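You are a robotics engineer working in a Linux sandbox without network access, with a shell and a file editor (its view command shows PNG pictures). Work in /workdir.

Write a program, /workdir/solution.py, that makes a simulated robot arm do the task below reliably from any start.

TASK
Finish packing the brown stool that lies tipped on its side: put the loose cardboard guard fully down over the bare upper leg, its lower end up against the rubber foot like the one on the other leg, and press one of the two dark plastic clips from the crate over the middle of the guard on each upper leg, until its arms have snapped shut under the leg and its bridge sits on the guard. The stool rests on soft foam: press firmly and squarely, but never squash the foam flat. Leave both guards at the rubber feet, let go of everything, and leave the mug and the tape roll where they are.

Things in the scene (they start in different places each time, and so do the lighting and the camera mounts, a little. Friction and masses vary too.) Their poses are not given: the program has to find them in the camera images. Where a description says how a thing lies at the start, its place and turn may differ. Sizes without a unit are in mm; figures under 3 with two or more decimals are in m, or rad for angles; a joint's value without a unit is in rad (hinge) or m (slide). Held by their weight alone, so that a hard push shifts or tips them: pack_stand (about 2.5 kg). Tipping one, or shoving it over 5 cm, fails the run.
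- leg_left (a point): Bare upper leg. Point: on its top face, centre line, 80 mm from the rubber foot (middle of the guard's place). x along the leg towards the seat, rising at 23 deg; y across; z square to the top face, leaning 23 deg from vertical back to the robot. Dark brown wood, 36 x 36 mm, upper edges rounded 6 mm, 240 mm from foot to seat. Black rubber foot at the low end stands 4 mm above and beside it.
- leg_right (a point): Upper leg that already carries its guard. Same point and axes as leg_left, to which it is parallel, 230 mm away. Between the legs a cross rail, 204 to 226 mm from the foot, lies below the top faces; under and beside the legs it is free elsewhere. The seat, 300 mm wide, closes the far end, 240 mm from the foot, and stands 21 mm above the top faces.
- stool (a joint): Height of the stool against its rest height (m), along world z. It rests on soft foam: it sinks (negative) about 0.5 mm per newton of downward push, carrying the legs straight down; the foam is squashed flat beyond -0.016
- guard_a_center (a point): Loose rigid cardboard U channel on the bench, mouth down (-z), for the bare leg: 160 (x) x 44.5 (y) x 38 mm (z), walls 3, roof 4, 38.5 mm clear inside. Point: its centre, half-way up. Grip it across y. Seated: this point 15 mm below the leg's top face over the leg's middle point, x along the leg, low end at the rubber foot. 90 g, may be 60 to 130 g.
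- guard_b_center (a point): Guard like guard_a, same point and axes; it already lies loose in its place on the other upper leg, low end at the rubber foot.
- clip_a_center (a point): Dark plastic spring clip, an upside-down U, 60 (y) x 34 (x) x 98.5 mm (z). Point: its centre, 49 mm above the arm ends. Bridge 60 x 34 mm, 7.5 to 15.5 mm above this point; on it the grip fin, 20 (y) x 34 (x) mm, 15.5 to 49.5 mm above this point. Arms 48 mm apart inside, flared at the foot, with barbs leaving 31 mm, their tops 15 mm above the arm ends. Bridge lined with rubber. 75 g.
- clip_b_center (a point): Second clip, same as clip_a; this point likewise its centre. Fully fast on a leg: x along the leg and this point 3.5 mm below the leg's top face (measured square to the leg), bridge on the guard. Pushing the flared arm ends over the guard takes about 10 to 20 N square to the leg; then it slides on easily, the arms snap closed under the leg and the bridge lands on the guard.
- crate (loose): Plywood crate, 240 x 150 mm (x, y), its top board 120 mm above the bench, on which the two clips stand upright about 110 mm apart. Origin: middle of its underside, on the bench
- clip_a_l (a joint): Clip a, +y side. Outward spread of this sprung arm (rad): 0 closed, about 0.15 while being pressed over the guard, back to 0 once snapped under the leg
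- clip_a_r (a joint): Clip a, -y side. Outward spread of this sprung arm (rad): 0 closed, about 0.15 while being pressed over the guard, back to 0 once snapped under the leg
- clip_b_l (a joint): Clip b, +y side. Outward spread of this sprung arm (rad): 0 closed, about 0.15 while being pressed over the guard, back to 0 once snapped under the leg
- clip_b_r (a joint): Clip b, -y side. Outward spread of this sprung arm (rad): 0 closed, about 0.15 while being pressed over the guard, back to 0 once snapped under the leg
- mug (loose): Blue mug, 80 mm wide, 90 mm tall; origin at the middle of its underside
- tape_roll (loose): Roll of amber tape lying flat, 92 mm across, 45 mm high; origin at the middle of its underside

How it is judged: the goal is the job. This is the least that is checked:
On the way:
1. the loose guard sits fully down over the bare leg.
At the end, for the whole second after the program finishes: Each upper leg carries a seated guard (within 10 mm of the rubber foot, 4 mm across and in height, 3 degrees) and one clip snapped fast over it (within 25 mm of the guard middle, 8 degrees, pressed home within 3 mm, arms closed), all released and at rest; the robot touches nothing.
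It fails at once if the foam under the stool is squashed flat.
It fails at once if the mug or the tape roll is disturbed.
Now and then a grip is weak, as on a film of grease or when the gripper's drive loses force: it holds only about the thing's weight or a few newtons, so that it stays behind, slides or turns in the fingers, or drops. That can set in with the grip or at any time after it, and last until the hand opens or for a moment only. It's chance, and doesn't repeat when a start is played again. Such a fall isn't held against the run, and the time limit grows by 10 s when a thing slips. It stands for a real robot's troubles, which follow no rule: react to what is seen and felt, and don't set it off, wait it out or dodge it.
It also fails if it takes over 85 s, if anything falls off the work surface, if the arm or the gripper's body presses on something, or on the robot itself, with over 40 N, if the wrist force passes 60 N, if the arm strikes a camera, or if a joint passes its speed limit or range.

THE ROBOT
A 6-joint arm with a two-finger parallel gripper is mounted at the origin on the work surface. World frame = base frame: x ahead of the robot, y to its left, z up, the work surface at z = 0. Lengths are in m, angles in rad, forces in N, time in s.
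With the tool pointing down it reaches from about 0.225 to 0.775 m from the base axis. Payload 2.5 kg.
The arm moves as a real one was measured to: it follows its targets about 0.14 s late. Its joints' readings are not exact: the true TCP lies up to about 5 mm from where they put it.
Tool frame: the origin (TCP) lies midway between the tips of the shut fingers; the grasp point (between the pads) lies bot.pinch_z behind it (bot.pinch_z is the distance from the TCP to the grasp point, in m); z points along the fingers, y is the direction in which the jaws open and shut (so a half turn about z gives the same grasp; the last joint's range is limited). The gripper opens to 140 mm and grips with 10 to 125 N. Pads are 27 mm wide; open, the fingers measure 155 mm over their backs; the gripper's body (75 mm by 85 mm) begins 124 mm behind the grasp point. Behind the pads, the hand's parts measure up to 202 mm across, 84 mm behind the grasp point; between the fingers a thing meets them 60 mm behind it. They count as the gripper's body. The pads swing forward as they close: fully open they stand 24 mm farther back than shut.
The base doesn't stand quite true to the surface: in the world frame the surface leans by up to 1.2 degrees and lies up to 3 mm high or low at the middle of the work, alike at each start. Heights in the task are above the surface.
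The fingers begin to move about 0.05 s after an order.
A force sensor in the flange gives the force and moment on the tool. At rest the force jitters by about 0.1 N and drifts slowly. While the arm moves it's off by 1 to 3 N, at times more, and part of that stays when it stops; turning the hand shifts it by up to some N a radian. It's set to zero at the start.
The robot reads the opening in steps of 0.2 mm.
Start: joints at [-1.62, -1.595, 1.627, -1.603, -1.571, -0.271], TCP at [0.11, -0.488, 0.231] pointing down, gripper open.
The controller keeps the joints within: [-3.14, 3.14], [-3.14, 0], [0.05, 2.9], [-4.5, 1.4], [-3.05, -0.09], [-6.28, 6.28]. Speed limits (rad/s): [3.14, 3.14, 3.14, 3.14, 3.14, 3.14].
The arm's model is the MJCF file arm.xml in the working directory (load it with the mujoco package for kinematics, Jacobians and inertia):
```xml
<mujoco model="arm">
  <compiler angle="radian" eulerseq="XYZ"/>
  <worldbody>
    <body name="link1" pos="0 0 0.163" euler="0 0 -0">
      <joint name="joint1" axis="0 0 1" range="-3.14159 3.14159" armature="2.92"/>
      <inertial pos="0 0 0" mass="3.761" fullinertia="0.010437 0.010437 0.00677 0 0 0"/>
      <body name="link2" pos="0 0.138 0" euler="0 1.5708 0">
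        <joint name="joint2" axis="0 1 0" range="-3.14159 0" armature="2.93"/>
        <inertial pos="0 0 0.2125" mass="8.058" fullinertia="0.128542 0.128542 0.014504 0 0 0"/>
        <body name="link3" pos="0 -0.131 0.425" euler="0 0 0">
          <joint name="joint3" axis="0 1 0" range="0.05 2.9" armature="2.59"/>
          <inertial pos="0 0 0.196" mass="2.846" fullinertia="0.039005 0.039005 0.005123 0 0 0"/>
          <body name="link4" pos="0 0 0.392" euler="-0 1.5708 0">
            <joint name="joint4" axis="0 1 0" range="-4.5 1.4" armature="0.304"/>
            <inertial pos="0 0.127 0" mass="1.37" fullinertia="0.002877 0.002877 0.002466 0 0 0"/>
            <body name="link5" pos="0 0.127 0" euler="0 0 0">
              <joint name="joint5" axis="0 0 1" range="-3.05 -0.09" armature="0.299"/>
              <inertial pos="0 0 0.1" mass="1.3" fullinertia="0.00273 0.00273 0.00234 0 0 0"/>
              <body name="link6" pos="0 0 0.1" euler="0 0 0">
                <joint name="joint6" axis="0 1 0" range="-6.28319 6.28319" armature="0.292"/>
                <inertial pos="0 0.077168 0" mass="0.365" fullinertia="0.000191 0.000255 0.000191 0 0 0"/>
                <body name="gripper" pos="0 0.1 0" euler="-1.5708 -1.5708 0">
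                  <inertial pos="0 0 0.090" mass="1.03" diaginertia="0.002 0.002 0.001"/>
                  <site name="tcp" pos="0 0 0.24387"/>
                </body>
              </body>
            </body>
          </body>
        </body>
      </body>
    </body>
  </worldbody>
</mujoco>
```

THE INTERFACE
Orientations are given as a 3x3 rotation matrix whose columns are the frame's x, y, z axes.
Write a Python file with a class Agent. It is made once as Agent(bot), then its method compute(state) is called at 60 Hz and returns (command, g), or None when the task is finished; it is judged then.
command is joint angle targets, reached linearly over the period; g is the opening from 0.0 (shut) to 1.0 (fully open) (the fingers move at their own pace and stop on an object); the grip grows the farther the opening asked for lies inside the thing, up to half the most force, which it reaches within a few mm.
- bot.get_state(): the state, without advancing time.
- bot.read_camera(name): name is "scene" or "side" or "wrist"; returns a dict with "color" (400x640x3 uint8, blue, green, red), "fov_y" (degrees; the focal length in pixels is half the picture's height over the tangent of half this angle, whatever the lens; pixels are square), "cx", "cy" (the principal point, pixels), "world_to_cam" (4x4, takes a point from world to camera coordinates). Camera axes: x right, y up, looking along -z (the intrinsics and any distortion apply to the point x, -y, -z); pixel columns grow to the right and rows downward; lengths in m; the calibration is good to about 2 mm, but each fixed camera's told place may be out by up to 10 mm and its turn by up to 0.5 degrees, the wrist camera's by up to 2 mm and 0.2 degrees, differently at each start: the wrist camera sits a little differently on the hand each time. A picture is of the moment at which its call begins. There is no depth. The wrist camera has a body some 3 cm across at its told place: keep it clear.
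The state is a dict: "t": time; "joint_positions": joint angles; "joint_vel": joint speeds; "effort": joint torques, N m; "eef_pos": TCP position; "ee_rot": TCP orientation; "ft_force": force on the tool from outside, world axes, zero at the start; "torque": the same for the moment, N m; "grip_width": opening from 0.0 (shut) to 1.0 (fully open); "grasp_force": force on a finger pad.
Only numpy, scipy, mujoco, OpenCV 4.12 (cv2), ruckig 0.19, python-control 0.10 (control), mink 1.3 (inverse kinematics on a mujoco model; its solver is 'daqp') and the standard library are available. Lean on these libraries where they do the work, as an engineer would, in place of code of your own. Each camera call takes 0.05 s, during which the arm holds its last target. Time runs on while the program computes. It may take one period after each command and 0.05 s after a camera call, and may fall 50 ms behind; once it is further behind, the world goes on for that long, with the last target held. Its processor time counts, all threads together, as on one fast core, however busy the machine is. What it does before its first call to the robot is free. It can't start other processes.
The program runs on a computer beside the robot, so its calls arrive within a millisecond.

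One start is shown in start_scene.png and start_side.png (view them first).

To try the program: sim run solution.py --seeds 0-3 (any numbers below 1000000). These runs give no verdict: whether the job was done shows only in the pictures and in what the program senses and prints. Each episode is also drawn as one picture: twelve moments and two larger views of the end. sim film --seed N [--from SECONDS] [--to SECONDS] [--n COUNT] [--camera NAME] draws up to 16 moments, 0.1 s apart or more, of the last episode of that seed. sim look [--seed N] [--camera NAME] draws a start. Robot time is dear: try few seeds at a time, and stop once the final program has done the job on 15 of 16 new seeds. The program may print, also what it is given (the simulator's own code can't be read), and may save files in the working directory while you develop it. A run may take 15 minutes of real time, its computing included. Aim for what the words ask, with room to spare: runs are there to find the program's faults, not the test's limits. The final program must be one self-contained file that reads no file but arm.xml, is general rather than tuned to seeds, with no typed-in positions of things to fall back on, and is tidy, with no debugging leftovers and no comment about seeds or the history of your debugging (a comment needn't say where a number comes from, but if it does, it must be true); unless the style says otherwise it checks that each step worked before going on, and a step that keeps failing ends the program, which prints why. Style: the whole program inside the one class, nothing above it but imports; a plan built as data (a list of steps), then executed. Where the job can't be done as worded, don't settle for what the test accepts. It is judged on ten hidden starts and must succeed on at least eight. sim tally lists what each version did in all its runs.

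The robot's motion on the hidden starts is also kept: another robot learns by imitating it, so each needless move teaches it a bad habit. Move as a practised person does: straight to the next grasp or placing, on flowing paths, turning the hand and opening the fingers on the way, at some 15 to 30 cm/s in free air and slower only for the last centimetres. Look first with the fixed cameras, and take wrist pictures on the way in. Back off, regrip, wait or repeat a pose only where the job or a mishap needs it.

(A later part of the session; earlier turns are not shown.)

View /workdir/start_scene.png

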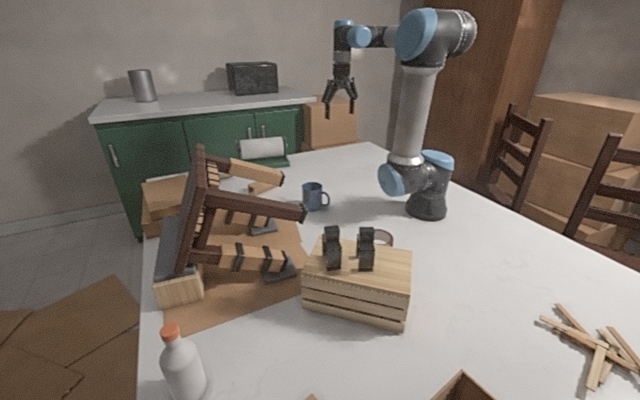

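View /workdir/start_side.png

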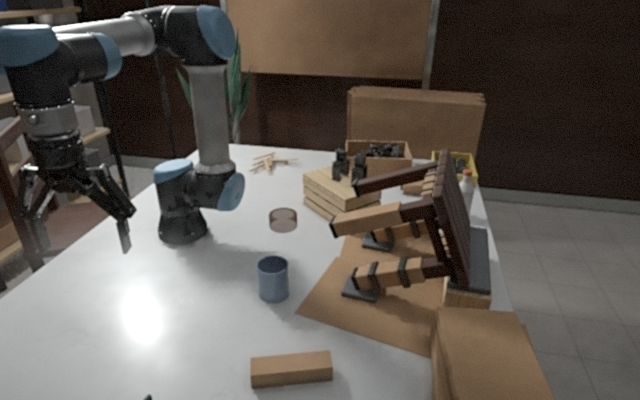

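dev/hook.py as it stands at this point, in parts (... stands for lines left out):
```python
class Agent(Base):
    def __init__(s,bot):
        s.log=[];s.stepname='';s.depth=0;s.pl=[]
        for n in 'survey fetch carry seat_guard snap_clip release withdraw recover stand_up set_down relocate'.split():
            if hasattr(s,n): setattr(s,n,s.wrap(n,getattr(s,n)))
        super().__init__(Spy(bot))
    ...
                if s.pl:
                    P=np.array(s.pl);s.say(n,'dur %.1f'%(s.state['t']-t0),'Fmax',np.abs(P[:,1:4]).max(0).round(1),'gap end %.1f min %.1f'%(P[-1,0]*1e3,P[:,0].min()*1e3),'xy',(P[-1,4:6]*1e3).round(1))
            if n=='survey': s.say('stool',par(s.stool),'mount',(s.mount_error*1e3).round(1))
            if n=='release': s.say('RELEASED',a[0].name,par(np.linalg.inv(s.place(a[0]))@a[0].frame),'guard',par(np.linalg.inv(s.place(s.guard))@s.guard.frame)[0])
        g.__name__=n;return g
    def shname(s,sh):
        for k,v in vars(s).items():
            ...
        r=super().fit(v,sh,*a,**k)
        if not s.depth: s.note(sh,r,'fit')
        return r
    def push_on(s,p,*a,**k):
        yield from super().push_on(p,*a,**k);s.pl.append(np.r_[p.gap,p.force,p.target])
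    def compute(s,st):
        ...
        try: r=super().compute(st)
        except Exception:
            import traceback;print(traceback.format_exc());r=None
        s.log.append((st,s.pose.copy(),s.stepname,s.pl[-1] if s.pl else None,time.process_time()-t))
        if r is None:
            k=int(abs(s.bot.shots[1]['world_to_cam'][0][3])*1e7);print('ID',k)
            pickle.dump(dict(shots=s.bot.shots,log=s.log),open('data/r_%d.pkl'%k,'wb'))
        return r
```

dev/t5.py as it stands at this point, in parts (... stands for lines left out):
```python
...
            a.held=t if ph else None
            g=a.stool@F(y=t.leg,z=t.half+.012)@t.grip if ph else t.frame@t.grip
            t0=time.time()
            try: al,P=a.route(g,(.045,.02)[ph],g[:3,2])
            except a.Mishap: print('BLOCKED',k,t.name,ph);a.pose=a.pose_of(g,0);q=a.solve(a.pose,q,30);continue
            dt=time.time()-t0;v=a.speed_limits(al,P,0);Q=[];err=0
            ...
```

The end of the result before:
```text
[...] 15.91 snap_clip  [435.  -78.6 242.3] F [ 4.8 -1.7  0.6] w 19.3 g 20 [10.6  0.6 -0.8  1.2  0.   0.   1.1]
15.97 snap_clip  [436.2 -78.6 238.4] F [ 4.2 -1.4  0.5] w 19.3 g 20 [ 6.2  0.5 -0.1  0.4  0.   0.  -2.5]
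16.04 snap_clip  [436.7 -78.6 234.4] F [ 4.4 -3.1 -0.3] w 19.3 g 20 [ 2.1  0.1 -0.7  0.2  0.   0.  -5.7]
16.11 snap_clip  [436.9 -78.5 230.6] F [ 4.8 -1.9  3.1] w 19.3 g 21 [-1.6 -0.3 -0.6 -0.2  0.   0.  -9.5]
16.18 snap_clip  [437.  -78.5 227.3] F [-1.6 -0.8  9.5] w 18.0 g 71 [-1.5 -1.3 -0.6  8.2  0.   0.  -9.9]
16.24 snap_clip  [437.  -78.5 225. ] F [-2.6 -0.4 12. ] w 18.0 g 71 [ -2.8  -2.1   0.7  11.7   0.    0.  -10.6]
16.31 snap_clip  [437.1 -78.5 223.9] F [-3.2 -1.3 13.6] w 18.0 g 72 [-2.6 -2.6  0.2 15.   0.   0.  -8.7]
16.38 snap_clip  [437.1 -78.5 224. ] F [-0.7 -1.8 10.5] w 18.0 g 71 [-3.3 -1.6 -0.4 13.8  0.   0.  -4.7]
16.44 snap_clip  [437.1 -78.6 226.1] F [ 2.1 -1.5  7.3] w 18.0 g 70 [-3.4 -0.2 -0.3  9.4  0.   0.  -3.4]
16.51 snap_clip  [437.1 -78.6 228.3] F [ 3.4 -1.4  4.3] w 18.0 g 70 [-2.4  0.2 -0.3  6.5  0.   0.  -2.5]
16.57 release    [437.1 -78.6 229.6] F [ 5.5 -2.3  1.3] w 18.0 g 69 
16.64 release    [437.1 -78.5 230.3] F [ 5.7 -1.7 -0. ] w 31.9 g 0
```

```bash
cd /workdir/dev; cat > e3.py <<'E'
from ed import Ed
import re
e=Ed()
e.fn('__init__','''
    def __init__(self, bot):
        cv2.setNumThreads(1)
        self.bot = bot
        self.model = mujoco.MjModel.from_xml_path("arm.xml")
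        self.data = mujoco.MjData(self.model)
        self.build_shapes()
        self.guard = self.thing("guard", shape=self.guard_shape, any_side=self.channel_shape, rests="+z -z +y -y +x",
                                size=(0.160, 0.0445, 0.038), handle=0.0, grip_z=-0.006, half=0.019, home=-0.015,
                                overrun=0.006, course=self.GUARD_COURSE, tolerance=(0.006, 0.004, 0.006, 0.06))
        self.clips = [self.thing(name, shape=self.clip_shape, any_side=self.clip_shape, rests="+z +x +y",
                                 size=(0.034, 0.020, 0.034), handle=0.031, grip_z=0.019, half=0.049, home=-0.0035,
                                 overrun=0.012, course=self.CLIP_COURSE, tolerance=(0.02, 0.005, 0.008, 0.13))
                      for name in ("first clip", "second clip")]
        self.things = [self.guard] + self.clips
        self.stool = self.crate = self.held = self.lens = None
        self.state = self.joints = self.pose = None
        self.velocity, self.mount_error = np.zeros(6), np.zeros(3)
        self.opening = self.FULL_OPENING
        self.forces, self.bystanders = [], {}
        plan = [(self.survey, None)] + [step for t in self.things for step in self.job(t)] + [(self.withdraw, None)]
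        self.program = self.execute(plan)
''')
e.fn('thing','''
    @staticmethod
    def thing(name, **traits):
        """A part to be fitted.

        rests: its axes that can point up when it lies still; size, handle: the gripped block and its height over
        the centre; grip_z: TCP over the centre; half: centre over the underside; home: centre over the leg when
        fitted; overrun: how far past home a push may go; tolerance: along, across, height and angle when fitted.
        """
        return SimpleNamespace(name=name, frame=None, origin=None, grip=None, width=None, leg=None, fitted=False,
                               failures=0, **traits)
''')
e.fn('execute','''
    def remedy(self, failed, thing):
        """The steps that take the place of a thing's remaining ones after a mishap."""
        if not self.held:
            return [(self.relocate, thing), (self.turn_upright, thing)] + self.job(thing)
        if thing is not self.guard and self.on_leg(thing):
            return [(self.let_go, thing)] + self.job(thing)
        if thing.failures == 1 and failed in (self.seat_guard, self.snap_clip):
            return [(self.withdraw, None)] + self.job(thing)[1:]
        return [(self.put_back, thing), (self.withdraw, None), (self.turn_upright, thing)] + self.job(thing)

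    def execute(self, plan):
        while plan:
            step, thing = plan.pop(0)
            try:
                yield from step(thing) if thing else step()
            except self.Mishap as why:
                print(f"{self.state['t']:.1f} s: {step.__name__} failed: {why}.")
                yield from self.brake()
                if thing is None or thing.failures == self.RETRIES:
                    print("Giving up: the stool is not fully packed.")
                    return
                thing.failures += 1
                plan = self.remedy(step, thing) + [later for later in plan if later[1] is not thing]
        print("Done: both upper legs carry a guard and a clip.")
''')
e.r("    TRIES = 4\n","    RETRIES = 5                     # for each part\n")
e.r("        before = self.pose.copy()\n","        if self.held:\n            self.held.frame = self.hand() @ np.linalg.inv(self.held.grip)\n        before = self.pose.copy()\n")
e.r("        near = self.LEFT","        for thing in self.things:\n            thing.origin = thing.frame[:3, 3] - (0, 0, thing.half)\n        near = self.LEFT")
e.fn('fetch','''
    def fetch(self, thing):
        self.face(thing)
        yield from self.pick(thing, self.frame(z=thing.grip_z))
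        if not thing.failures:
            thing.origin = thing.frame[:3, 3] - (0, 0, thing.half)
''')
e.r('''still moving down."""
''','''still moving down."""
        if self.on_leg(thing):
            return
''')
e.r("            push.target[0] -= 0.01 * self.DT\n","            push.target[0] -= np.interp(push.target[0], (0.002, 0.01), (0.01, 0.03)) * self.DT\n")
e.fn('snap_clip','''
    def snap_clip(self, clip):
        """Presses the clip over the guard until its bridge bears firmly, then lets the foam rise."""
        push = self.begin_push(clip)
        while push.gap > 0.005 or push.force[2] < 13.0:
            if push.spent:
                raise self.Mishap(f"the {clip.name} does not come to bear on the guard")
            stiff = push.force[2] > 21.0    # easing it sideways lets one barb pass before the other
            push.sway = np.clip(push.sway + (0.006 if stiff else -0.012) * self.DT, 0.0, 0.003)
            yield from self.push_on(push, np.interp(push.gap, (0.005, 0.016), (16.0, self.FORCE_CAP)))
        while push.force[2] > 6.0:
            yield from self.push_on(push, 0.0)
''')
e.fn('release','''
    def release(self, thing):
        """Lets go and checks in a wrist picture that the thing, and the guard under a clip, sit in their places."""
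        yield from self.let_go(thing)
        view = self.look("wrist")
        thing.frame = self.require(self.find_on_leg(view, thing.shape, self.place(thing)), f"the {thing.name} on its leg")
        self.check_place(thing, thing.frame, self.place(thing))
        if thing is not self.guard:
            self.cover(view, thing.frame, thing.shape.boxes)
            place = self.stool @ self.frame(y=thing.leg, z=self.guard.home)
            under = self.require(self.find_on_leg(view, self.guard_shape, place), "the guard under the clip")
            self.check_place(self.guard, under, place)
        thing.fitted = True

    def check_place(self, thing, frame, place):
        error = np.abs(self.pose_of(np.linalg.inv(place) @ frame, 0.0))
        if np.any(np.r_[error[:3], error[3:].max()] > thing.tolerance):
            raise self.Mishap(f"the {thing.name} is {np.linalg.norm(error[:3]) * 1000:.0f} mm "
                              f"and {np.degrees(error[3:].max()):.0f} degrees out of place")
''')
e.fn('withdraw','''
    def withdraw(self):
        yield from self.travel(self.frame(*self.pose) @ self.frame(z=0.07), lead_in=0.0)
        yield from self.arrive()

    # ---------------------------------------------------------- after a mishap

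    def relocate(self, thing):
        """Looks for a lost thing: first from close by, then from higher up, moving round it at each new try."""
        self.opening = max(self.opening, thing.size[1] + 0.04)
        landing = thing.frame[:2, 3] + 0.8 * np.clip(self.pose[:2] - thing.frame[:2, 3], -0.05, 0.05)
        if self.clearance(self.pose[None], thing)[0] < self.MARGIN or self.pose[2] < thing.origin[2] + 2 * thing.half + 0.02:
            yield from self.withdraw()
        yield from self.arrive()
        found = self.hunt(thing, landing, 0.05)
        if found.quality < 0.55:
            self.opening = self.FULL_OPENING
            yield from self.travel(self.lookout(landing, thing.failures), lead_in=0.005, ignore=thing)
            yield from self.arrive()
            found = self.hunt(thing, landing, 0.15 + 0.03 * thing.failures)
        thing.frame = self.require(found, f"where the {thing.name} fell", 0.36)

    def lookout(self, spot, attempt):
        """A free hand frame from which the wrist camera looks down on spot."""
        bearing = np.arctan2(spot[1], spot[0])
        aside = (0.0, 0.0, 0.1, -0.1)[attempt % 4]
        x, y = self.apply(self.frame(*spot, yaw=bearing), np.array([-0.08, aside, 0.0]))[:2]
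        pull = np.clip(np.hypot(x, y), 0.3, 0.55) / np.hypot(x, y)
        poses = np.array([(x * pull, y * pull, z, bearing, 0.0, 0.0) for z in np.arange(0.22, 0.39, 0.02)])
        return self.frame(*poses[np.minimum(self.clearance(poses), 0.04).argmax()])

    def turn_upright(self, thing):
        """Rights a fallen thing by quarter turns: gripped with the hand leaning one way, set down leaning the other."""
        while thing.frame[2, 2] < 0.8:
            grip, target = self.quarter_turn(thing)
            yield from self.pick(thing, grip)
            yield from self.set_down(thing, target)
            yield from self.relocate(thing)

    def quarter_turn(self, thing):
        """The grip and the new resting frame that leave the hand room and take the least moving."""
        axes = np.eye(3)
        up = np.round(thing.frame[2, :3])
        goals = (axes[0], -axes[0]) if thing is self.guard and not up[0] else (axes[2],)
        spots = [thing.frame[:3, 3] - (0, 0, self.rest_height(thing, up)), thing.origin]
        options = []
        for goal, lean, flip in itertools.product(goals, np.radians((45, 30)), (1, -1)):
            jaw, back = flip * np.cross(up, goal), np.cos(lean) * up + np.sin(lean) * goal
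            grip = self.frame(*thing.handle * axes[2] - 0.003 * (up + goal))
            grip[:3, :3] = np.c_[np.cross(jaw, back), jaw, back]
            tipped = thing.frame.copy()
            tipped[:3, :3] = tipped[:3, :3] @ Rotation.from_rotvec(np.cross(goal, up) * np.pi / 2).as_matrix()
            for spot, yaw in itertools.product(spots, np.radians(np.arange(-180, 180, 45))):
                target = self.moved_to(self.frame(yaw=yaw) @ tipped, spot + (0, 0, self.rest_height(thing, goal)))
                poses = np.array([self.pose_of(f @ grip @ self.frame(z=z), 0.0)
                                  for z in (0.0, 0.06) for f in (thing.frame, target)])
                afterwards = np.r_[target[:3, 3] + (0, 0, 0.03), poses[1, 3], 0.0, 0.0]
                room = self.clearance(np.vstack([poses, afterwards]), thing)
                effort = (np.linalg.norm(spot - spots[0]) + 0.1 * np.abs(np.diff([self.pose[3], *poses[:2, 3], 0.0])).sum()
                          - 0.3 * lean - 10 * np.minimum(room, 0.04).sum())
                options.append((room.min() < 0.002, effort, grip, target))
        blocked, _, grip, target = min(options, key=lambda option: option[:2])
        if blocked:
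            raise self.Mishap(f"the {thing.name} lies where the hand cannot get at it")
        return grip, target

    def put_back(self, thing):
        """Sets a badly held thing down where it came from, on whichever side now faces away from the hand."""
        back = thing.grip[:3, 2] + (0, 0, 0.3)
        axis = np.abs(back).argmax()
        up = np.sign(back[axis]) * np.eye(3)[axis]
        targets = [self.moved_to(turn @ self.resting(up), thing.origin + (0, 0, self.rest_height(thing, up)))
                   for turn in self.turns(30, 180)]
        poses = np.array([self.pose_of(target @ thing.grip, 0.0) for target in targets])
        merit = np.minimum(self.clearance(poses), 0.04) - 0.005 * np.abs(poses[:, 3] - self.pose[3])
        yield from self.set_down(thing, targets[merit.argmax()])

    # ---------------------------------------------------------------- gripping

    def pick(self, thing, grip):
        """Goes to the thing, aiming by wrist pictures on the way in, and grips it. Grip: the hand in its frame."""
        thing.grip, thing.width = grip, np.abs(grip[:3, 1]) @ thing.size
        ranges = [(0.024, 42), (0.009, 12)]

        def aim():
            self.sight(thing, *ranges.pop(0))
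            return thing.frame @ grip

        yield from self.travel(thing.frame @ grip, lead_in=0.045, opening=thing.width + 0.03, ignore=thing, aim=aim,
                               subject=self.apply(thing.frame, thing.shape.points[::5]))
        yield from self.arrive()
        if not (yield from self.squeeze(thing)):
            yield from self.let_go(thing)
            yield from self.squeeze(thing)
        self.held = thing

    def squeeze(self, thing):
        """Shuts the fingers on the thing; returns whether the grip is firm."""
        self.opening = thing.width - 0.012
        for _ in range(25):
            yield
            if self.state["grasp_force"] > 35 and self.width() < thing.width + 0.002:
                break
        if abs(self.width() - thing.width) > 0.005:
            raise self.Mishap(f"the fingers closed to {self.width() * 1000:.0f} mm, not on the {thing.name}")
        return self.state["grasp_force"] > 35

    def let_go(self, thing):
        self.held, self.opening = None, thing.width + 0.03
        for _ in range(60):
            yield
            if self.width() > self.opening - 0.004:
                return
        raise self.Mishap("the fingers do not open")

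    def set_down(self, thing, target):
        """Carries the thing to just above target, lowers it until it touches, and lets go."""
        yield from self.travel(self.frame(z=0.008) @ target @ thing.grip, lead_in=0.03, axis=np.eye(3)[2])
        tare, floor = np.mean(self.forces, axis=0)[2], self.pose[2] - 0.025
        while np.mean(self.forces[-2:], axis=0)[2] < tare + 3.5 and self.pose[2] > floor:
            self.pose = self.pose - (0, 0, 0.012 * self.DT, 0, 0, 0)
            yield
        self.pose = self.pose_of(self.hand(), self.pose[3])
        yield from self.let_go(thing)
''')
e.fn('begin_push','''
    def on_leg(self, thing):
        """Whether the thing already straddles its leg."""
        offset = np.linalg.inv(self.place(thing)) @ thing.frame
        return np.all(np.abs(offset[:3, 3]) < (0.05, 0.006, 0.025)) and abs(offset[0, 0]) > 0.99 and offset[2, 2] > 0.98

    def begin_push(self, thing):
        """Push state, in the frame of the thing's place. Gap: height still to go. Spent: well past that place."""
        place = self.place(thing)
        target = (np.linalg.inv(place) @ self.frame(*self.pose) @ np.linalg.inv(thing.grip))[:3, 3]
        target[0] -= np.interp(target[2], *zip(*thing.course))
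        return SimpleNamespace(thing=thing, place=place, target=target, gap=target[2], sway=0.0, spent=False,
                               force=np.zeros(3), tare=np.median(self.forces, axis=0), deadline=self.state["t"] + 4.5)
''')
e.r("(shift, 0, 0)","(shift, push.sway, 0)")
e.r("        lowest = height - (cap - push.force[2]) *","        lowest = height - (cap - max(push.force[2], force[2])) *")
e.fn('check_held','''
    def check_held(self):
        if self.held and self.width() < self.held.width - 0.006:
            lost, self.held = self.held, None
            raise self.Mishap(f"the {lost.name} is no longer in the fingers")
''')
e.r("end_speed=0.0, aim=None, subject=None):","end_speed=0.0, ignore=None, aim=None, subject=None):")
e.r("axis is None else axis)","axis is None else axis, ignore)")
e.r("""                raise self.Mishap("the hand bumped""","""                self.pose = self.pose_of(self.hand(), self.pose[3])
                yield from range(6)
                raise self.Mishap("the hand bumped""")
e.r("def route(self, goal, lead_in, axis):","def route(self, goal, lead_in, axis, ignore):")
e.r("""        room = self.clearance(np.array([start, end]))
        lead_out = 0.03 if self.held or room[0] < 0.03 else 0.0
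""","""        cramped = self.held or start[2] < self.MUG_HEIGHT or self.clearance(start[None], ignore)[0] < self.MARGIN
        lined_up = np.linalg.norm(np.cross(start[:3] - end[:3], axis)) < 0.02 and (start[:3] - end[:3]) @ axis > lead_in
        lead_out = 0.03 if cramped and not lined_up else 0.0
""")
e.r("""            shortfall = np.max((np.minimum(self.MARGIN, 0.35 * inside) - self.clearance(poses[::3])) * (inside > 0))
""","""            room = np.minimum(self.clearance(poses[::3], ignore), self.headroom(poses[::3]))
            shortfall = np.max((np.minimum(self.MARGIN, 0.35 * inside) - room) * (inside > 0))
""")
e.fn('clearance','''
    def body(self, poses):
        """Points of the hand and its load at each pose."""
        points = self.hand_points
        if self.held:
            points = np.vstack([points, self.apply(np.linalg.inv(self.held.grip), self.held.shape.sparse)])
        turns = Rotation.from_euler("ZYX", poses[:, 3:] * (1, -1, 1)).as_matrix()
        return points @ turns.transpose(0, 2, 1) + poses[:, None, :3], turns[:, :, 2]

    def headroom(self, path):
        """Height over whatever may stand on the bench, wherever the path is not just rising or coming down."""
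        change = np.array([path - path[k] for k in (0, -1)])
        aside = (np.linalg.norm(change[..., :2], axis=2) + 0.08 * np.linalg.norm(change[..., 3:], axis=2)).min(axis=0)
        leeway = 0.08 if np.abs(path[[0, -1], 4]).max() > 0.5 else 0.02
        return np.where(aside > leeway, self.body(path)[0][..., 2].min(axis=1) - self.MUG_HEIGHT, 1.0)

    def clearance(self, poses, ignore=None):
        """Room, at each pose, from the wrist, the hand and its load to the scene and to the end of the arm's reach."""
        points, ups = self.body(poses)
        joints, reach = self.wrist_joints(poses[:, :3], ups)
        radii = np.r_[np.zeros(points.shape[1]), np.full(joints.shape[1], 0.06)]
        points = np.concatenate([points, joints], axis=1)
        solids = [(self.stool, self.stool_hull), (self.crate, self.crate_shape.boxes), *self.bystanders.values()]
        solids += [(c.frame, [c.shape.hull]) for c in self.clips if c is not self.held and c is not ignore]
        room = [reach]
        for frame, boxes in solids:
            local = np.ascontiguousarray(self.apply(np.linalg.inv(frame), points).transpose(2, 0, 1))
            for box in boxes:
                beyond = np.maximum(box[:, 0, None, None] - local, local - box[:, 1, None, None])
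                room.append((beyond.max(axis=0) - radii).min(axis=1))
        return np.min(room, axis=0)
''')
e.fn('spare_reach','''
    @staticmethod
    def wrist_joints(places, ups):
        """Centres of the three wrist joints, and how far the arm is from stretched or folded (lengths as in arm.xml)."""
        last = places + 0.344 * ups
        radius = np.hypot(last[:, 0], last[:, 1])
        pan = np.arctan2(last[:, 1], last[:, 0]) - np.arcsin(np.minimum(0.134 / radius, 1.0))
        side = np.c_[-np.sin(pan), np.cos(pan), np.zeros(len(pan))]
        link = np.cross(side, ups)
        middle = last - 0.1 * link / np.linalg.norm(link, axis=1, keepdims=True)
        first = middle - 0.127 * side
        stretch = np.linalg.norm(first - (0, 0, 0.163), axis=1)
        spare = np.minimum.reduce([0.817 - stretch, radius - 0.2, np.hypot(places[:, 0], places[:, 1]) - 0.22])
        return np.stack([first, middle, last], axis=1), spare
''')
e.r("    def arrive(self):","""    def brake(self):
        velocity = self.velocity.copy()
        for share in np.linspace(0.9, 0.0, 10):
            self.pose = self.pose + share * velocity * self.DT
            yield

    def arrive(self):""")
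e.r("        view = self.look(\"wrist\")\n        spots = self.grid((-reach","        view = self.look(\"wrist\")\n        spots = self.grid((-reach")
e.r("    def refine_stool(self",'''    def find_on_leg(self, view, shape, place):
        spots = self.apply(place, self.grid((-0.024, 0.044), (0.0, 0.0), 0.0, 0.002))
        return self.find(view, shape, spots, [place], 1.5, keep=2, slack=(0.01, 0.002, 0.003, 0.005, 0.02, 0.02))

    def hunt(self, thing, centre, reach):
        """Searches a wrist picture for the thing: on its leg, or on any of its sides on the crate or the bench."""
        view = self.look("wrist")
        finds = []
        if np.linalg.norm(self.place(thing)[:2, 3] - centre) < 0.08:
            finds.append(self.find_on_leg(view, thing.shape, self.place(thing)))
        self.cover(view, self.stool, self.stool_shapes[1].boxes)
        for clip in self.clips:
            if clip is not thing:
                self.cover(view, clip.frame, clip.shape.boxes)
        area = self.grid((-reach, reach), (-reach, reach), 0.0, 0.005)
        area = area[np.linalg.norm(area, axis=1) <= reach] + (*centre, 0.0)
        on_crate = np.all(np.abs(self.apply(np.linalg.inv(self.crate), area)[:, :2]) < (0.12, 0.075), axis=1)
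        for spots, level in ((area[on_crate], 0.12), (area[~on_crate], 0.0)):
            for sign, axis in thing.rests.split() if len(spots) else ():
                up = np.eye(3)["xyz".index(axis)] * int(sign + "1")
                turns = [turn @ self.resting(up) for turn in self.turns(9, 90 if axis == "z" else 180)]
                height = self.crate[2, 3] + level + self.rest_height(thing, up)
                slack = (*np.where(up, 0.004, 0.01), *np.where(up, 0.2, 0.01))
                finds.append(self.find(view, thing.any_side, spots + (0, 0, height), turns, 2.0, slack=slack))
            self.cover(view, self.crate, self.crate_shape.boxes)
        for name, (rim, hull) in self.rims.items():
            spots = self.grid((-0.25, 0.25), (-0.25, 0.25), self.crate[2, 3], 0.005) + (*centre, 0.0)
            found = self.find(view, rim, spots, [np.eye(4)], 2.0)
            if found.quality > 0.5:
                self.bystanders[name] = found.frame, hull
        return max(finds, key=lambda f: f.quality)

    def refine_stool(self''')
e.r('rests="+z -z +y -y +x"','rests="+z -z +y +x"')
e.fn('check_grip','''
    def check_grip(self, view, thing):
        """Measures how the thing sits between the fingers and allows for any sliding or turning."""
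        hand, slack = self.hand(), (0.004, 0.001, 0.005, 0, 0.1, 0)
        expected = hand @ np.linalg.inv(thing.grip)
        found = self.fit([view], thing.shape, expected, slack, (6, 3, 2))
        spots = self.grid((-0.03, 0.03), (-0.03, 0.021), 0.0, 0.003)[:, [0, 2, 1]] - (0, 0, thing.grip_z)
        turns = [hand @ self.frame(pitch=a) for a in np.radians(np.arange(-42, 43, 7))]
        slipped = self.find(view, thing.shape, self.apply(hand, spots), turns, 2.0, keep=3, slack=slack)
        if slipped.quality > found.quality + 0.05:
            found = slipped
        x, _, z, _, pitch, _ = self.pose_of(np.linalg.inv(found.frame) @ hand, 0.0)
        if found.quality < 0.25:
            return
        if abs(pitch) > 0.5:
            thing.grip = self.frame(x=x, z=z, pitch=pitch)
            raise self.Mishap(f"the {thing.name} has turned in the fingers")
        if abs(pitch) < 0.05 and abs(z - thing.grip_z) < 0.005:
            found = self.fit([view], thing.shape, hand @ self.frame(x=-x, z=-thing.grip_z), (0.004, 0.001, 0, 0, 0, 0), (4, 2))
            x, z, pitch = (np.linalg.inv(found.frame) @ hand)[0, 3], thing.grip_z, 0.0
        thing.grip = self.frame(x=x, z=z, pitch=pitch)
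''')
e.r("""name):
        if found.quality < 0.25:""","""name, quality=0.2):
        if found.quality < quality:""")
e.r("            quality = strength @ np.exp(-0.5 * (offset - jacobian @ step) ** 2) / max(len(offset), 20)\n","""            expected = np.sqrt(max(len(offset), 1) * sum(len(points) for points, _ in visible))
            quality = strength @ np.exp(-0.5 * (offset - jacobian @ step) ** 2) / expected
""")
e.fn('build_shapes','''
    def build_shapes(self):
        """Boxes are (x0, x1, y0, y1, z0, z1) in mm, sized to the edges as they show in pictures.

        The stool's frame lies midway between its two leg points.
        """
        square = self.pairs((-91.5, -80, 94, 136, -40, 4), (-80, 84, 93, 137, -192, -152), (-91.5, -80, 93, 137, -192, -152))
        square += [(162, 180, -148, 148, -204, 23), (122.5, 147.5, -65, 65, -38, -6.5)]
        rounded = self.pairs((-80, 160, 97, 133, -36, -4), (84, 160, 97, 133, -185, -152),
                             (124, 146, 103, 127, -153, -36), (124, 146, 65, 97, -34, -8))
        guards = self.pairs((-80, 80, 92.75, 137.25, -34, 4))
        self.stool_shapes = [self.shape(square + worn, 6, rounded) for worn in (guards[1:], guards)]
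        self.stool_hull = self.metres(self.pairs((-92, 160, 93, 137, -40, 4), (-92, 160, 93, 137, -192, -148))
                                      + [(160, 182, -150, 150, -300, 21), (120, 160, -133, 133, -190, 0)])
        core = list(itertools.product((-65, 0, 65), (-10, 10), (8,)))
        self.guard_shape = self.shape([(-80, 80, -22.25, 22.25, -19, 19)], 4, tone="warm", body=core)
        self.channel_shape = self.shape([(-80, 80, -22.25, 22.25, 15, 19)] + self.pairs((-80, 80, 19.25, 22.25, -19, 15)),
                                        4, seamless=True, tone="warm", body=core)
        self.crate_shape = self.shape([(-120, 120, -75, 75, 0, 120)], 8, tone="warm",
                                      body=itertools.product((-100, 100), (-55, 55), (20, 100)))
        arms = self.pairs((-14, 14, 24.6, 27.7, -44, 7.5), (-14, 14, 24.6, 30.8, -48, -44), (-14, 14, 17, 24.6, -39, -34))
        section = [(0, 42), (0, 26), (-20, 11), (20, 11), (-26, -10), (26, -10), (-25, -36), (25, -36)]
        self.clip_shape = self.shape([(-16.4, 16.4, -29.4, 29.4, 7.5, 15.5), (-16, 16, -9.2, 9.2, 15.5, 48)] + arms, 2.5,
                                     outline=True, tone="dark", body=[(x, y, z) for x in (-8, 8) for y, z in section])
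        self.rims = {"mug": (self.rim(0.04, 0.09), self.metres([(-55, 55, -55, 55, 0, 90)])),
                     "tape": (self.rim(0.046, 0.045), self.metres([(-46, 46, -46, 46, 0, 45)]))}
        levels = ((14, 40, 0), (14, 42, 35), (20, 55, 70), (20, 75, 105), (40, 55, 150), (40, 40, 200), (40, 40, 250))
        self.hand_points = np.array([(x * i, y * j, z) for x, y, z in levels for i in (-1, 1) for j in (-1, 0, 1)]
                                    + [(92, 4, 208), (92, 4, 240)]) / 1000
''')
e.r("z = 105 * (1","z = 108 * (1")
e.r("(-13, 13, y, y + 7.5, z, z + 65)","(-12.2, 12.2, y, y + 7.9, z, z + 65)")
e.fn('shape','''
    def shape(self, square, spacing, rounded=(), outline=False, seamless=False, tone=None, body=()):
        """Edge points of a set of boxes.

        A rounded box shows only its silhouette, an outline shape only that of the whole, and a seamless one no
        edges where its boxes join. Body: inner points that should have the colour named by tone.
        """
        boxes, rows = self.metres([*square, *rounded]), []
        for (index, box), axis, i, j in itertools.product(enumerate(boxes), range(3), (0, 1), (0, 1)):
            u, v = (axis + 1) % 3, (axis + 2) % 3
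            count = round(np.ptp(box[axis]) * 1000 / spacing)
            for place in np.linspace(*box[axis], 2 * count + 1)[1::2]:
                point, side = np.zeros((2, 3))
                point[[axis, u, v]], side[[u, v]] = (place, box[u, i], box[v, j]), (2 * i - 1, 2 * j - 1)
                if not seamless or np.all((boxes[..., 0] <= point) & (point <= boxes[..., 1]), axis=1).sum() == 1:
                    rows.append((point, np.eye(3)[axis], side, index < len(square) and not outline))
        points, along, sides, sharp = (np.array(column) for column in zip(*rows))
        hull = np.c_[points.min(axis=0), points.max(axis=0)]
        sparse = np.array(list(itertools.product(*(np.linspace(*span, 2 + int(np.ptp(span) / 0.05)) for span in hull))))
        return SimpleNamespace(boxes=boxes, points=points, along=along, sides=sides, sharp=sharp, outline=outline,
                               hull=hull, sparse=sparse, tone=tone, body=np.array(list(body)) / 1000)

    @staticmethod
    def rim(radius, height):
        angles = np.linspace(0, 2 * np.pi, 60, endpoint=False)
        cos, sin, one = np.cos(angles), np.sin(angles), np.ones(60)
        return SimpleNamespace(boxes=np.zeros((0, 3, 2)), points=np.c_[radius * cos, radius * sin, height * one],
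                               along=np.c_[-sin, cos, 0 * one], sides=np.outer(one, (0, 0, 1)), sharp=True,
                               outline=False, tone=None)
''')
e.fn('turns','''
    def turns(self, step, limit=90):
        return [self.frame(yaw=a) for a in np.radians(np.arange(-limit, limit, step))]

    @staticmethod
    def resting(up):
        """A frame in which the thing's own axis up points upward."""
        frame, level = np.eye(4), np.abs(np.roll(up, 1))
        frame[:3, :3] = level, np.cross(up, level), up
        return frame

    @staticmethod
    def rest_height(thing, up):
        return -(thing.shape.sparse @ up).min()
''')
e.save()
E
python e3.py; sed -i "s/'survey fetch carry seat_guard snap_clip release withdraw recover stand_up set_down relocate'/'survey fetch carry seat_guard snap_clip release withdraw turn_upright put_back set_down relocate'/" hook.py
python - <<'E'
t=open('hook.py').read()
t=t.replace("    def push_on(","""    def check_place(s,th,f,p):
        s.say('  placed',th.name,par(np.linalg.inv(p)@f),'q%.2f'%s.bot.shots[-1]['fits'][-1][2]);super().check_place(th,f,p)
    def check_grip(s,v,th):
        super().check_grip(v,th)
        if th.grip[2,3]!=th.grip_z or abs(th.grip[0,3])>.002: s.say('  GRIP',par(th.grip),[round(f[2],2) for f in s.bot.shots[-1]['fits']])
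    def hunt(s,th,c,r):
        f=super().hunt(th,c,r);s.say('  HUNT shot',len(s.bot.shots)-1,c.round(3),r,'q%.2f'%f.quality,f.frame is not None and ((f.frame[:3,3]*1e3).round(),f.frame[2,:3].round(1)),[round(f[2],2) for f in s.bot.shots[-1]['fits']],list(s.bystanders));return f
    def push_on(""")
t=t.replace("            if n=='release': s.say('RELEASED',a[0].name,par(np.linalg.inv(s.place(a[0]))@a[0].frame),'guard',par(np.linalg.inv(s.place(s.guard))@s.guard.frame)[0])\n","")
t=t.replace("        s.log.append(","        if s.held and s.log and s.log[-1][0]['grasp_force']>35>st['grasp_force']: s.say('  WEAK',s.stepname)\n        s.log.append(")
t=t.replace("        if r is None:\n","        if r is None or (np.linalg.norm(st['ft_force'])>40 or st['t']>83) and not hasattr(s,'dumped'):\n            s.dumped=1\n")
open('hook.py','w').write(t)
E
sed -i 's/a.route(g,(.045,.02)\[ph\],g\[:3,2\])/a.route(g,(.045,.02)[ph],g[:3,2],t)/' t5.py; export OMP_NUM_THREADS=1; python t5.py | tail -19; python t4.py | cut -c1-90; bash run.sh 0; bash run.sh 5-7
```

```text
0 0.64/1.1 z0.23 c46  27ms | 0.76/1.6 z0.35 c27 106ms | 0.37/1.4 z0.27 c35  17ms | 0.42/1.5 z0.34 c29  31ms | 0.29/1.7 z0.30 c29  19ms | 0.55/1.4 z0.34 c32  33ms
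1 0.95/1.1 z0.23 c30  17ms | 0.39/1.4 z0.28 c36  32ms | 0.69/1.2 z0.30 c54  14ms | 0.49/1.4 z0.35 c28  30ms | 0.33/1.4 z0.28 c29  14ms | 0.57/1.2 z0.34 c47  17ms
2 0.58/1.1 z0.23 c159  23ms | 0.69/1.3 z0.30 c31  36ms | 0.29/1.4 z0.26 c36  14ms | 0.30/1.4 z0.33 c34  22ms | 0.24/1.7 z0.29 c29  16ms | 0.49/1.4 z0.36 c29  30ms
3 0.58/1.1 z0.23 c97  21ms | 0.66/1.4 z0.31 c31  45ms | 0.34/1.4 z0.26 c33  15ms | 0.45/1.7 z0.36 c21  64ms | 0.29/1.5 z0.28 c26  17ms | 0.57/1.4 z0.37 c32  29ms
4 1.08/1.2 z0.30 c30  61ms | 0.46/1.6 z0.32 c54  42ms | 0.56/1.3 z0.29 c29  15ms | 0.37/1.4 z0.33 c33  19ms | 0.45/1.4 z0.31 c30  15ms | 0.69/1.3 z0.39 c33  21ms
5 0.43/1.1 z0.23 c184  18ms | 0.72/1.3 z0.32 c31  33ms | 0.35/1.4 z0.27 c41  15ms | 0.34/1.2 z0.33 c38  14ms | 0.40/1.4 z0.30 c29  15ms | 0.66/1.3 z0.38 c32  21ms
6 0.63/1.1 z0.23 c37  17ms | 0.72/1.6 z0.33 c29  87ms | 0.37/1.4 z0.27 c32  14ms | 0.40/1.3 z0.34 c35  15ms | 0.31/1.8 z0.31 c30  19ms | 0.59/1.5 z0.40 c34  39ms
7 0.94/1.1 z0.23 c30  13ms | 0.49/1.7 z0.30 c22  93ms | 0.62/1.2 z0.30 c45  15ms | 0.37/1.3 z0.33 c31  14ms | 0.48/1.3 z0.30 c29  14ms | 0.74/1.2 z0.38 c33  18ms
8 0.57/1.1 z0.23 c53  19ms | 0.64/1.4 z0.30 c30  46ms | 0.47/1.3 z0.28 c52  12ms | 0.47/1.3 z0.35 c29  17ms | 0.35/1.3 z0.28 c33  13ms | 0.59/1.2 z0.35 c48  14ms
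9 0.39/1.1 z0.23 c263  17ms | 0.84/1.2 z0.32 c86  28ms | 0.27/1.4 z0.26 c38  13ms | 0.26/1.3 z0.33 c31  13ms | 0.35/1.3 z0.29 c34  14ms | 0.55/1.2 z0.35 c29  14ms
10 0.96/1.1 z0.23 c46  15ms | 0.48/1.6 z0.32 c35  57ms | 0.66/1.2 z0.31 c49  14ms | 0.40/1.2 z0.34 c47  15ms | 0.51/1.3 z0.30 c34  13ms | 0.75/1.2 z0.38 c34  15ms
11 0.91/1.1 z0.23 c43  15ms | 0.50/1.7 z0.29 c27  97ms | 0.64/1.2 z0.30 c47  16ms | 0.47/1.5 z0.36 c34  35ms | 0.33/1.7 z0.32 c29  19ms | 0.60/1.4 z0.35 c30  32ms
12 1.01/1.1 z0.23 c35  16ms | 0.53/1.3 z0.29 c50  24ms | 0.61/1.3 z0.31 c40  14ms | 0.50/1.7 z0.38 c22  68ms | 0.33/1.6 z0.30 c29  15ms | 0.62/1.4 z0.39 c30  35ms
13 0.91/1.1 z0.23 c58  16ms | 0.47/1.6 z0.30 c25  64ms | 0.72/1.2 z0.31 c49  15ms | 0.46/1.2 z0.34 c48  13ms | 0.57/1.2 z0.31 c41  15ms | 0.80/1.2 z0.37 c42  13ms
14 0.95/1.1 z0.23 c44  13ms | 0.46/1.5 z0.29 c44  36ms | 0.77/1.2 z0.31 c54  14ms | 0.52/1.2 z0.34 c29  20ms | 0.39/1.3 z0.28 c32  15ms | 0.64/1.2 z0.35 c31  18ms
15 0.93/1.1 z0.24 c63  16ms | 0.44/1.4 z0.29 c50  27ms | 0.59/1.3 z0.29 c44  14ms | 0.36/1.3 z0.33 c33  15ms | 0.37/1.4 z0.29 c32  15ms | 0.60/1.2 z0.35 c37  17ms
[ 0.2282  1.0777  0.2312 18.3129 11.2143  0.5511  0.      0.7835  0.2552]
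[  1.078    1.9641   0.4033 265.3109 139.2012   2.4079   0.       1.8294   0.6117]
0 0.74 0.02 [0.66, 0.61, 0.45, 0.58, 0.8, 0.76] [-1.0971 -1.5456  0.    ] [475.6   9.1 226
1 0.71 0.019 [0.65, 0.6, 0.46, 0.65, 0.58, 0.46] [-0.7337  0.2811  0.    ] [624.3  43.7 21
2 0.75 0.022 [0.64, 0.69, 0.53, 0.82, 0.66, 0.55] [-1.3754 -1.3122  0.    ] [621.8  77.1 2
3 0.72 0.02 [0.65, 0.68, 0.68, 0.77, 0.62, 0.63] [ 0.146  -0.9786  0.    ] [534.1 -45.1 21
4 0.75 0.064 [0.62, 0.55, 0.6, 0.69, 0.59, 0.56] [ 0.3931 -1.2899  0.    ] [455.1  24.4 22
5 0.68 0.024 [0.6, 0.66, 0.56, 0.73, 0.71, 0.63] [ 1.5678 -1.4372  0.    ] [542.8 -56.2 22
6 0.69 0.023 [0.64, 0.65, 0.71, 0.7, 0.73, 0.68] [-0.1028 -1.6668  0.    ] [531.7 -30.4 22
7 0.72 0.018 [0.6, 0.59, 0.68, 0.82, 0.63, 0.49] [-0.0976 -0.547   0.    ] [538.3 112.2 22
8 0.87 0.024 [0.63, 0.66, 0.59, 0.73, 0.73, 0.7] [-0.5005 -0.3563  0.    ] [588.2 -28.9 22
9 0.8 0.021 [0.6, 0.65, 0.58, 0.73, 0.76, 0.72] [ 0.2372 -1.8782  0.    ] [578.4  53.9 223
10 0.67 0.016 [0.53, 0.66, 0.52, 0.61, 0.55, 0.53] [-1.0445  0.2602  0.    ] [622.  106.8 
11 0.69 0.019 [0.64, 0.6, 0.57, 0.66, 0.61, 0.58] [-1.5421 -1.8454  0.    ] [541.5  92.3 2
12 0.78 0.017 [0.6, 0.61, 0.59, 0.63, 0.66, 0.64] [ 0.7306 -0.6635  0.    ] [475.5 -55.2 2
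13 0.7 0.017 [0.57, 0.67, 0.48, 0.77, 0.68, 0.64] [ 0.126  -2.0907  0.    ] [608.9  79.1 2
14 0.61 0.015 [0.53, 0.68, 0.44, 0.71, 0.46, 0.44] [-0.6965 -1.3868  0.    ] [593.7  32.3 
15 0.57 0.015 [0.62, 0.65, 0.52, 0.69, 0.66, 0.64] [0.3237 0.9648 0.    ] [559.2 -18.6 220
seed 0: ran (28.04 s, 1.39 s of it while the program computed)
  peaks (forces smoothed over 0.04 s; joint_speed as a share of its limit): {'wrist_N': 9.21, 'joint_speed': 0.18}
    0.86 stool [475.2, 9.4, 227.7, -9.0, 21.8, 1.7] mount [-1.1 -1.5  0. ]
    4.6 s: carry failed: the hand bumped into something.
    9.0 s: carry failed: the hand bumped into something.
    13.4 s: carry failed: the hand bumped into something.
    17.8 s: carry failed: the hand bumped into something.
    22.2 s: carry failed: the hand bumped into something.
    26.6 s: carry failed: the hand bumped into something.
    Giving up: the stool is not fully packed.
seed 0 drawn, picture: /workdir/pics/film_25_0.png
1 run
seed 5: ran (26.36 s, 0.71 s of it while the program computed)
  peaks (forces smoothed over 0.04 s; joint_speed as a share of its limit): {'wrist_N': 9.89, 'joint_speed': 0.26}
    0.88 stool [542.8, -56.2, 227.2, -3.9, 22.9, 1.1] mount [ 1.6 -1.4  0. ]
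    3.7 s: carry failed: the hand bumped into something.
    8.0 s: carry failed: the hand bumped into something.
    12.2 s: carry failed: the hand bumped into something.
    16.4 s: carry failed: the hand bumped into something.
    20.7 s: carry failed: the hand bumped into something.
    24.9 s: carry failed: the hand bumped into something.
    Giving up: the stool is not fully packed.
seed 6: ran (26.97 s, 0.89 s of it while the program computed)
  peaks (forces smoothed over 0.04 s; joint_speed as a share of its limit): {'wrist_N': 8.69, 'joint_speed': 0.43}
    0.74 stool [531.7, -30.4, 227.0, -2.4, 23.0, 1.5] mount [-0.1 -1.7  0. ]
    4.5 s: carry failed: the hand bumped into something.
    8.8 s: carry failed: the hand bumped into something.
    13.1 s: carry failed: the hand bumped into something.
    17.3 s: carry failed: the hand bumped into something.
    17.99   WEAK set_down
    21.3 s: carry failed: the hand bumped into something.
    25.5 s: carry failed: the hand bumped into something.
    Giving up: the stool is not fully packed.
seed 7: ran (28.86 s, 1.16 s of it while the program computed)
  peaks (forces smoothed over 0.04 s; joint_speed as a share of its limit): {'wrist_N': 16.03, 'joint_speed': 0.43}
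    0.85 stool [538.2, 112.2, 227.9, -5.3, 22.3, 1.2] mount [-0.1 -0.5  0. ]
    5.7 s: carry failed: the hand bumped into something.
    10.1 s: carry failed: the hand bumped into something.
    14.4 s: carry failed: the hand bumped into something.
    18.7 s: carry failed: the hand bumped into something.
    23.1 s: carry failed: the hand bumped into something.
    27.4 s: carry failed: the hand bumped into something.
    Giving up: the stool is not fully packed.
seed 5 drawn, picture: /workdir/pics/film_28_5.png
seed 6 drawn, picture: /workdir/pics/film_28_6.png
seed 7 drawn, picture: /workdir/pics/film_28_7.png
3 run
```

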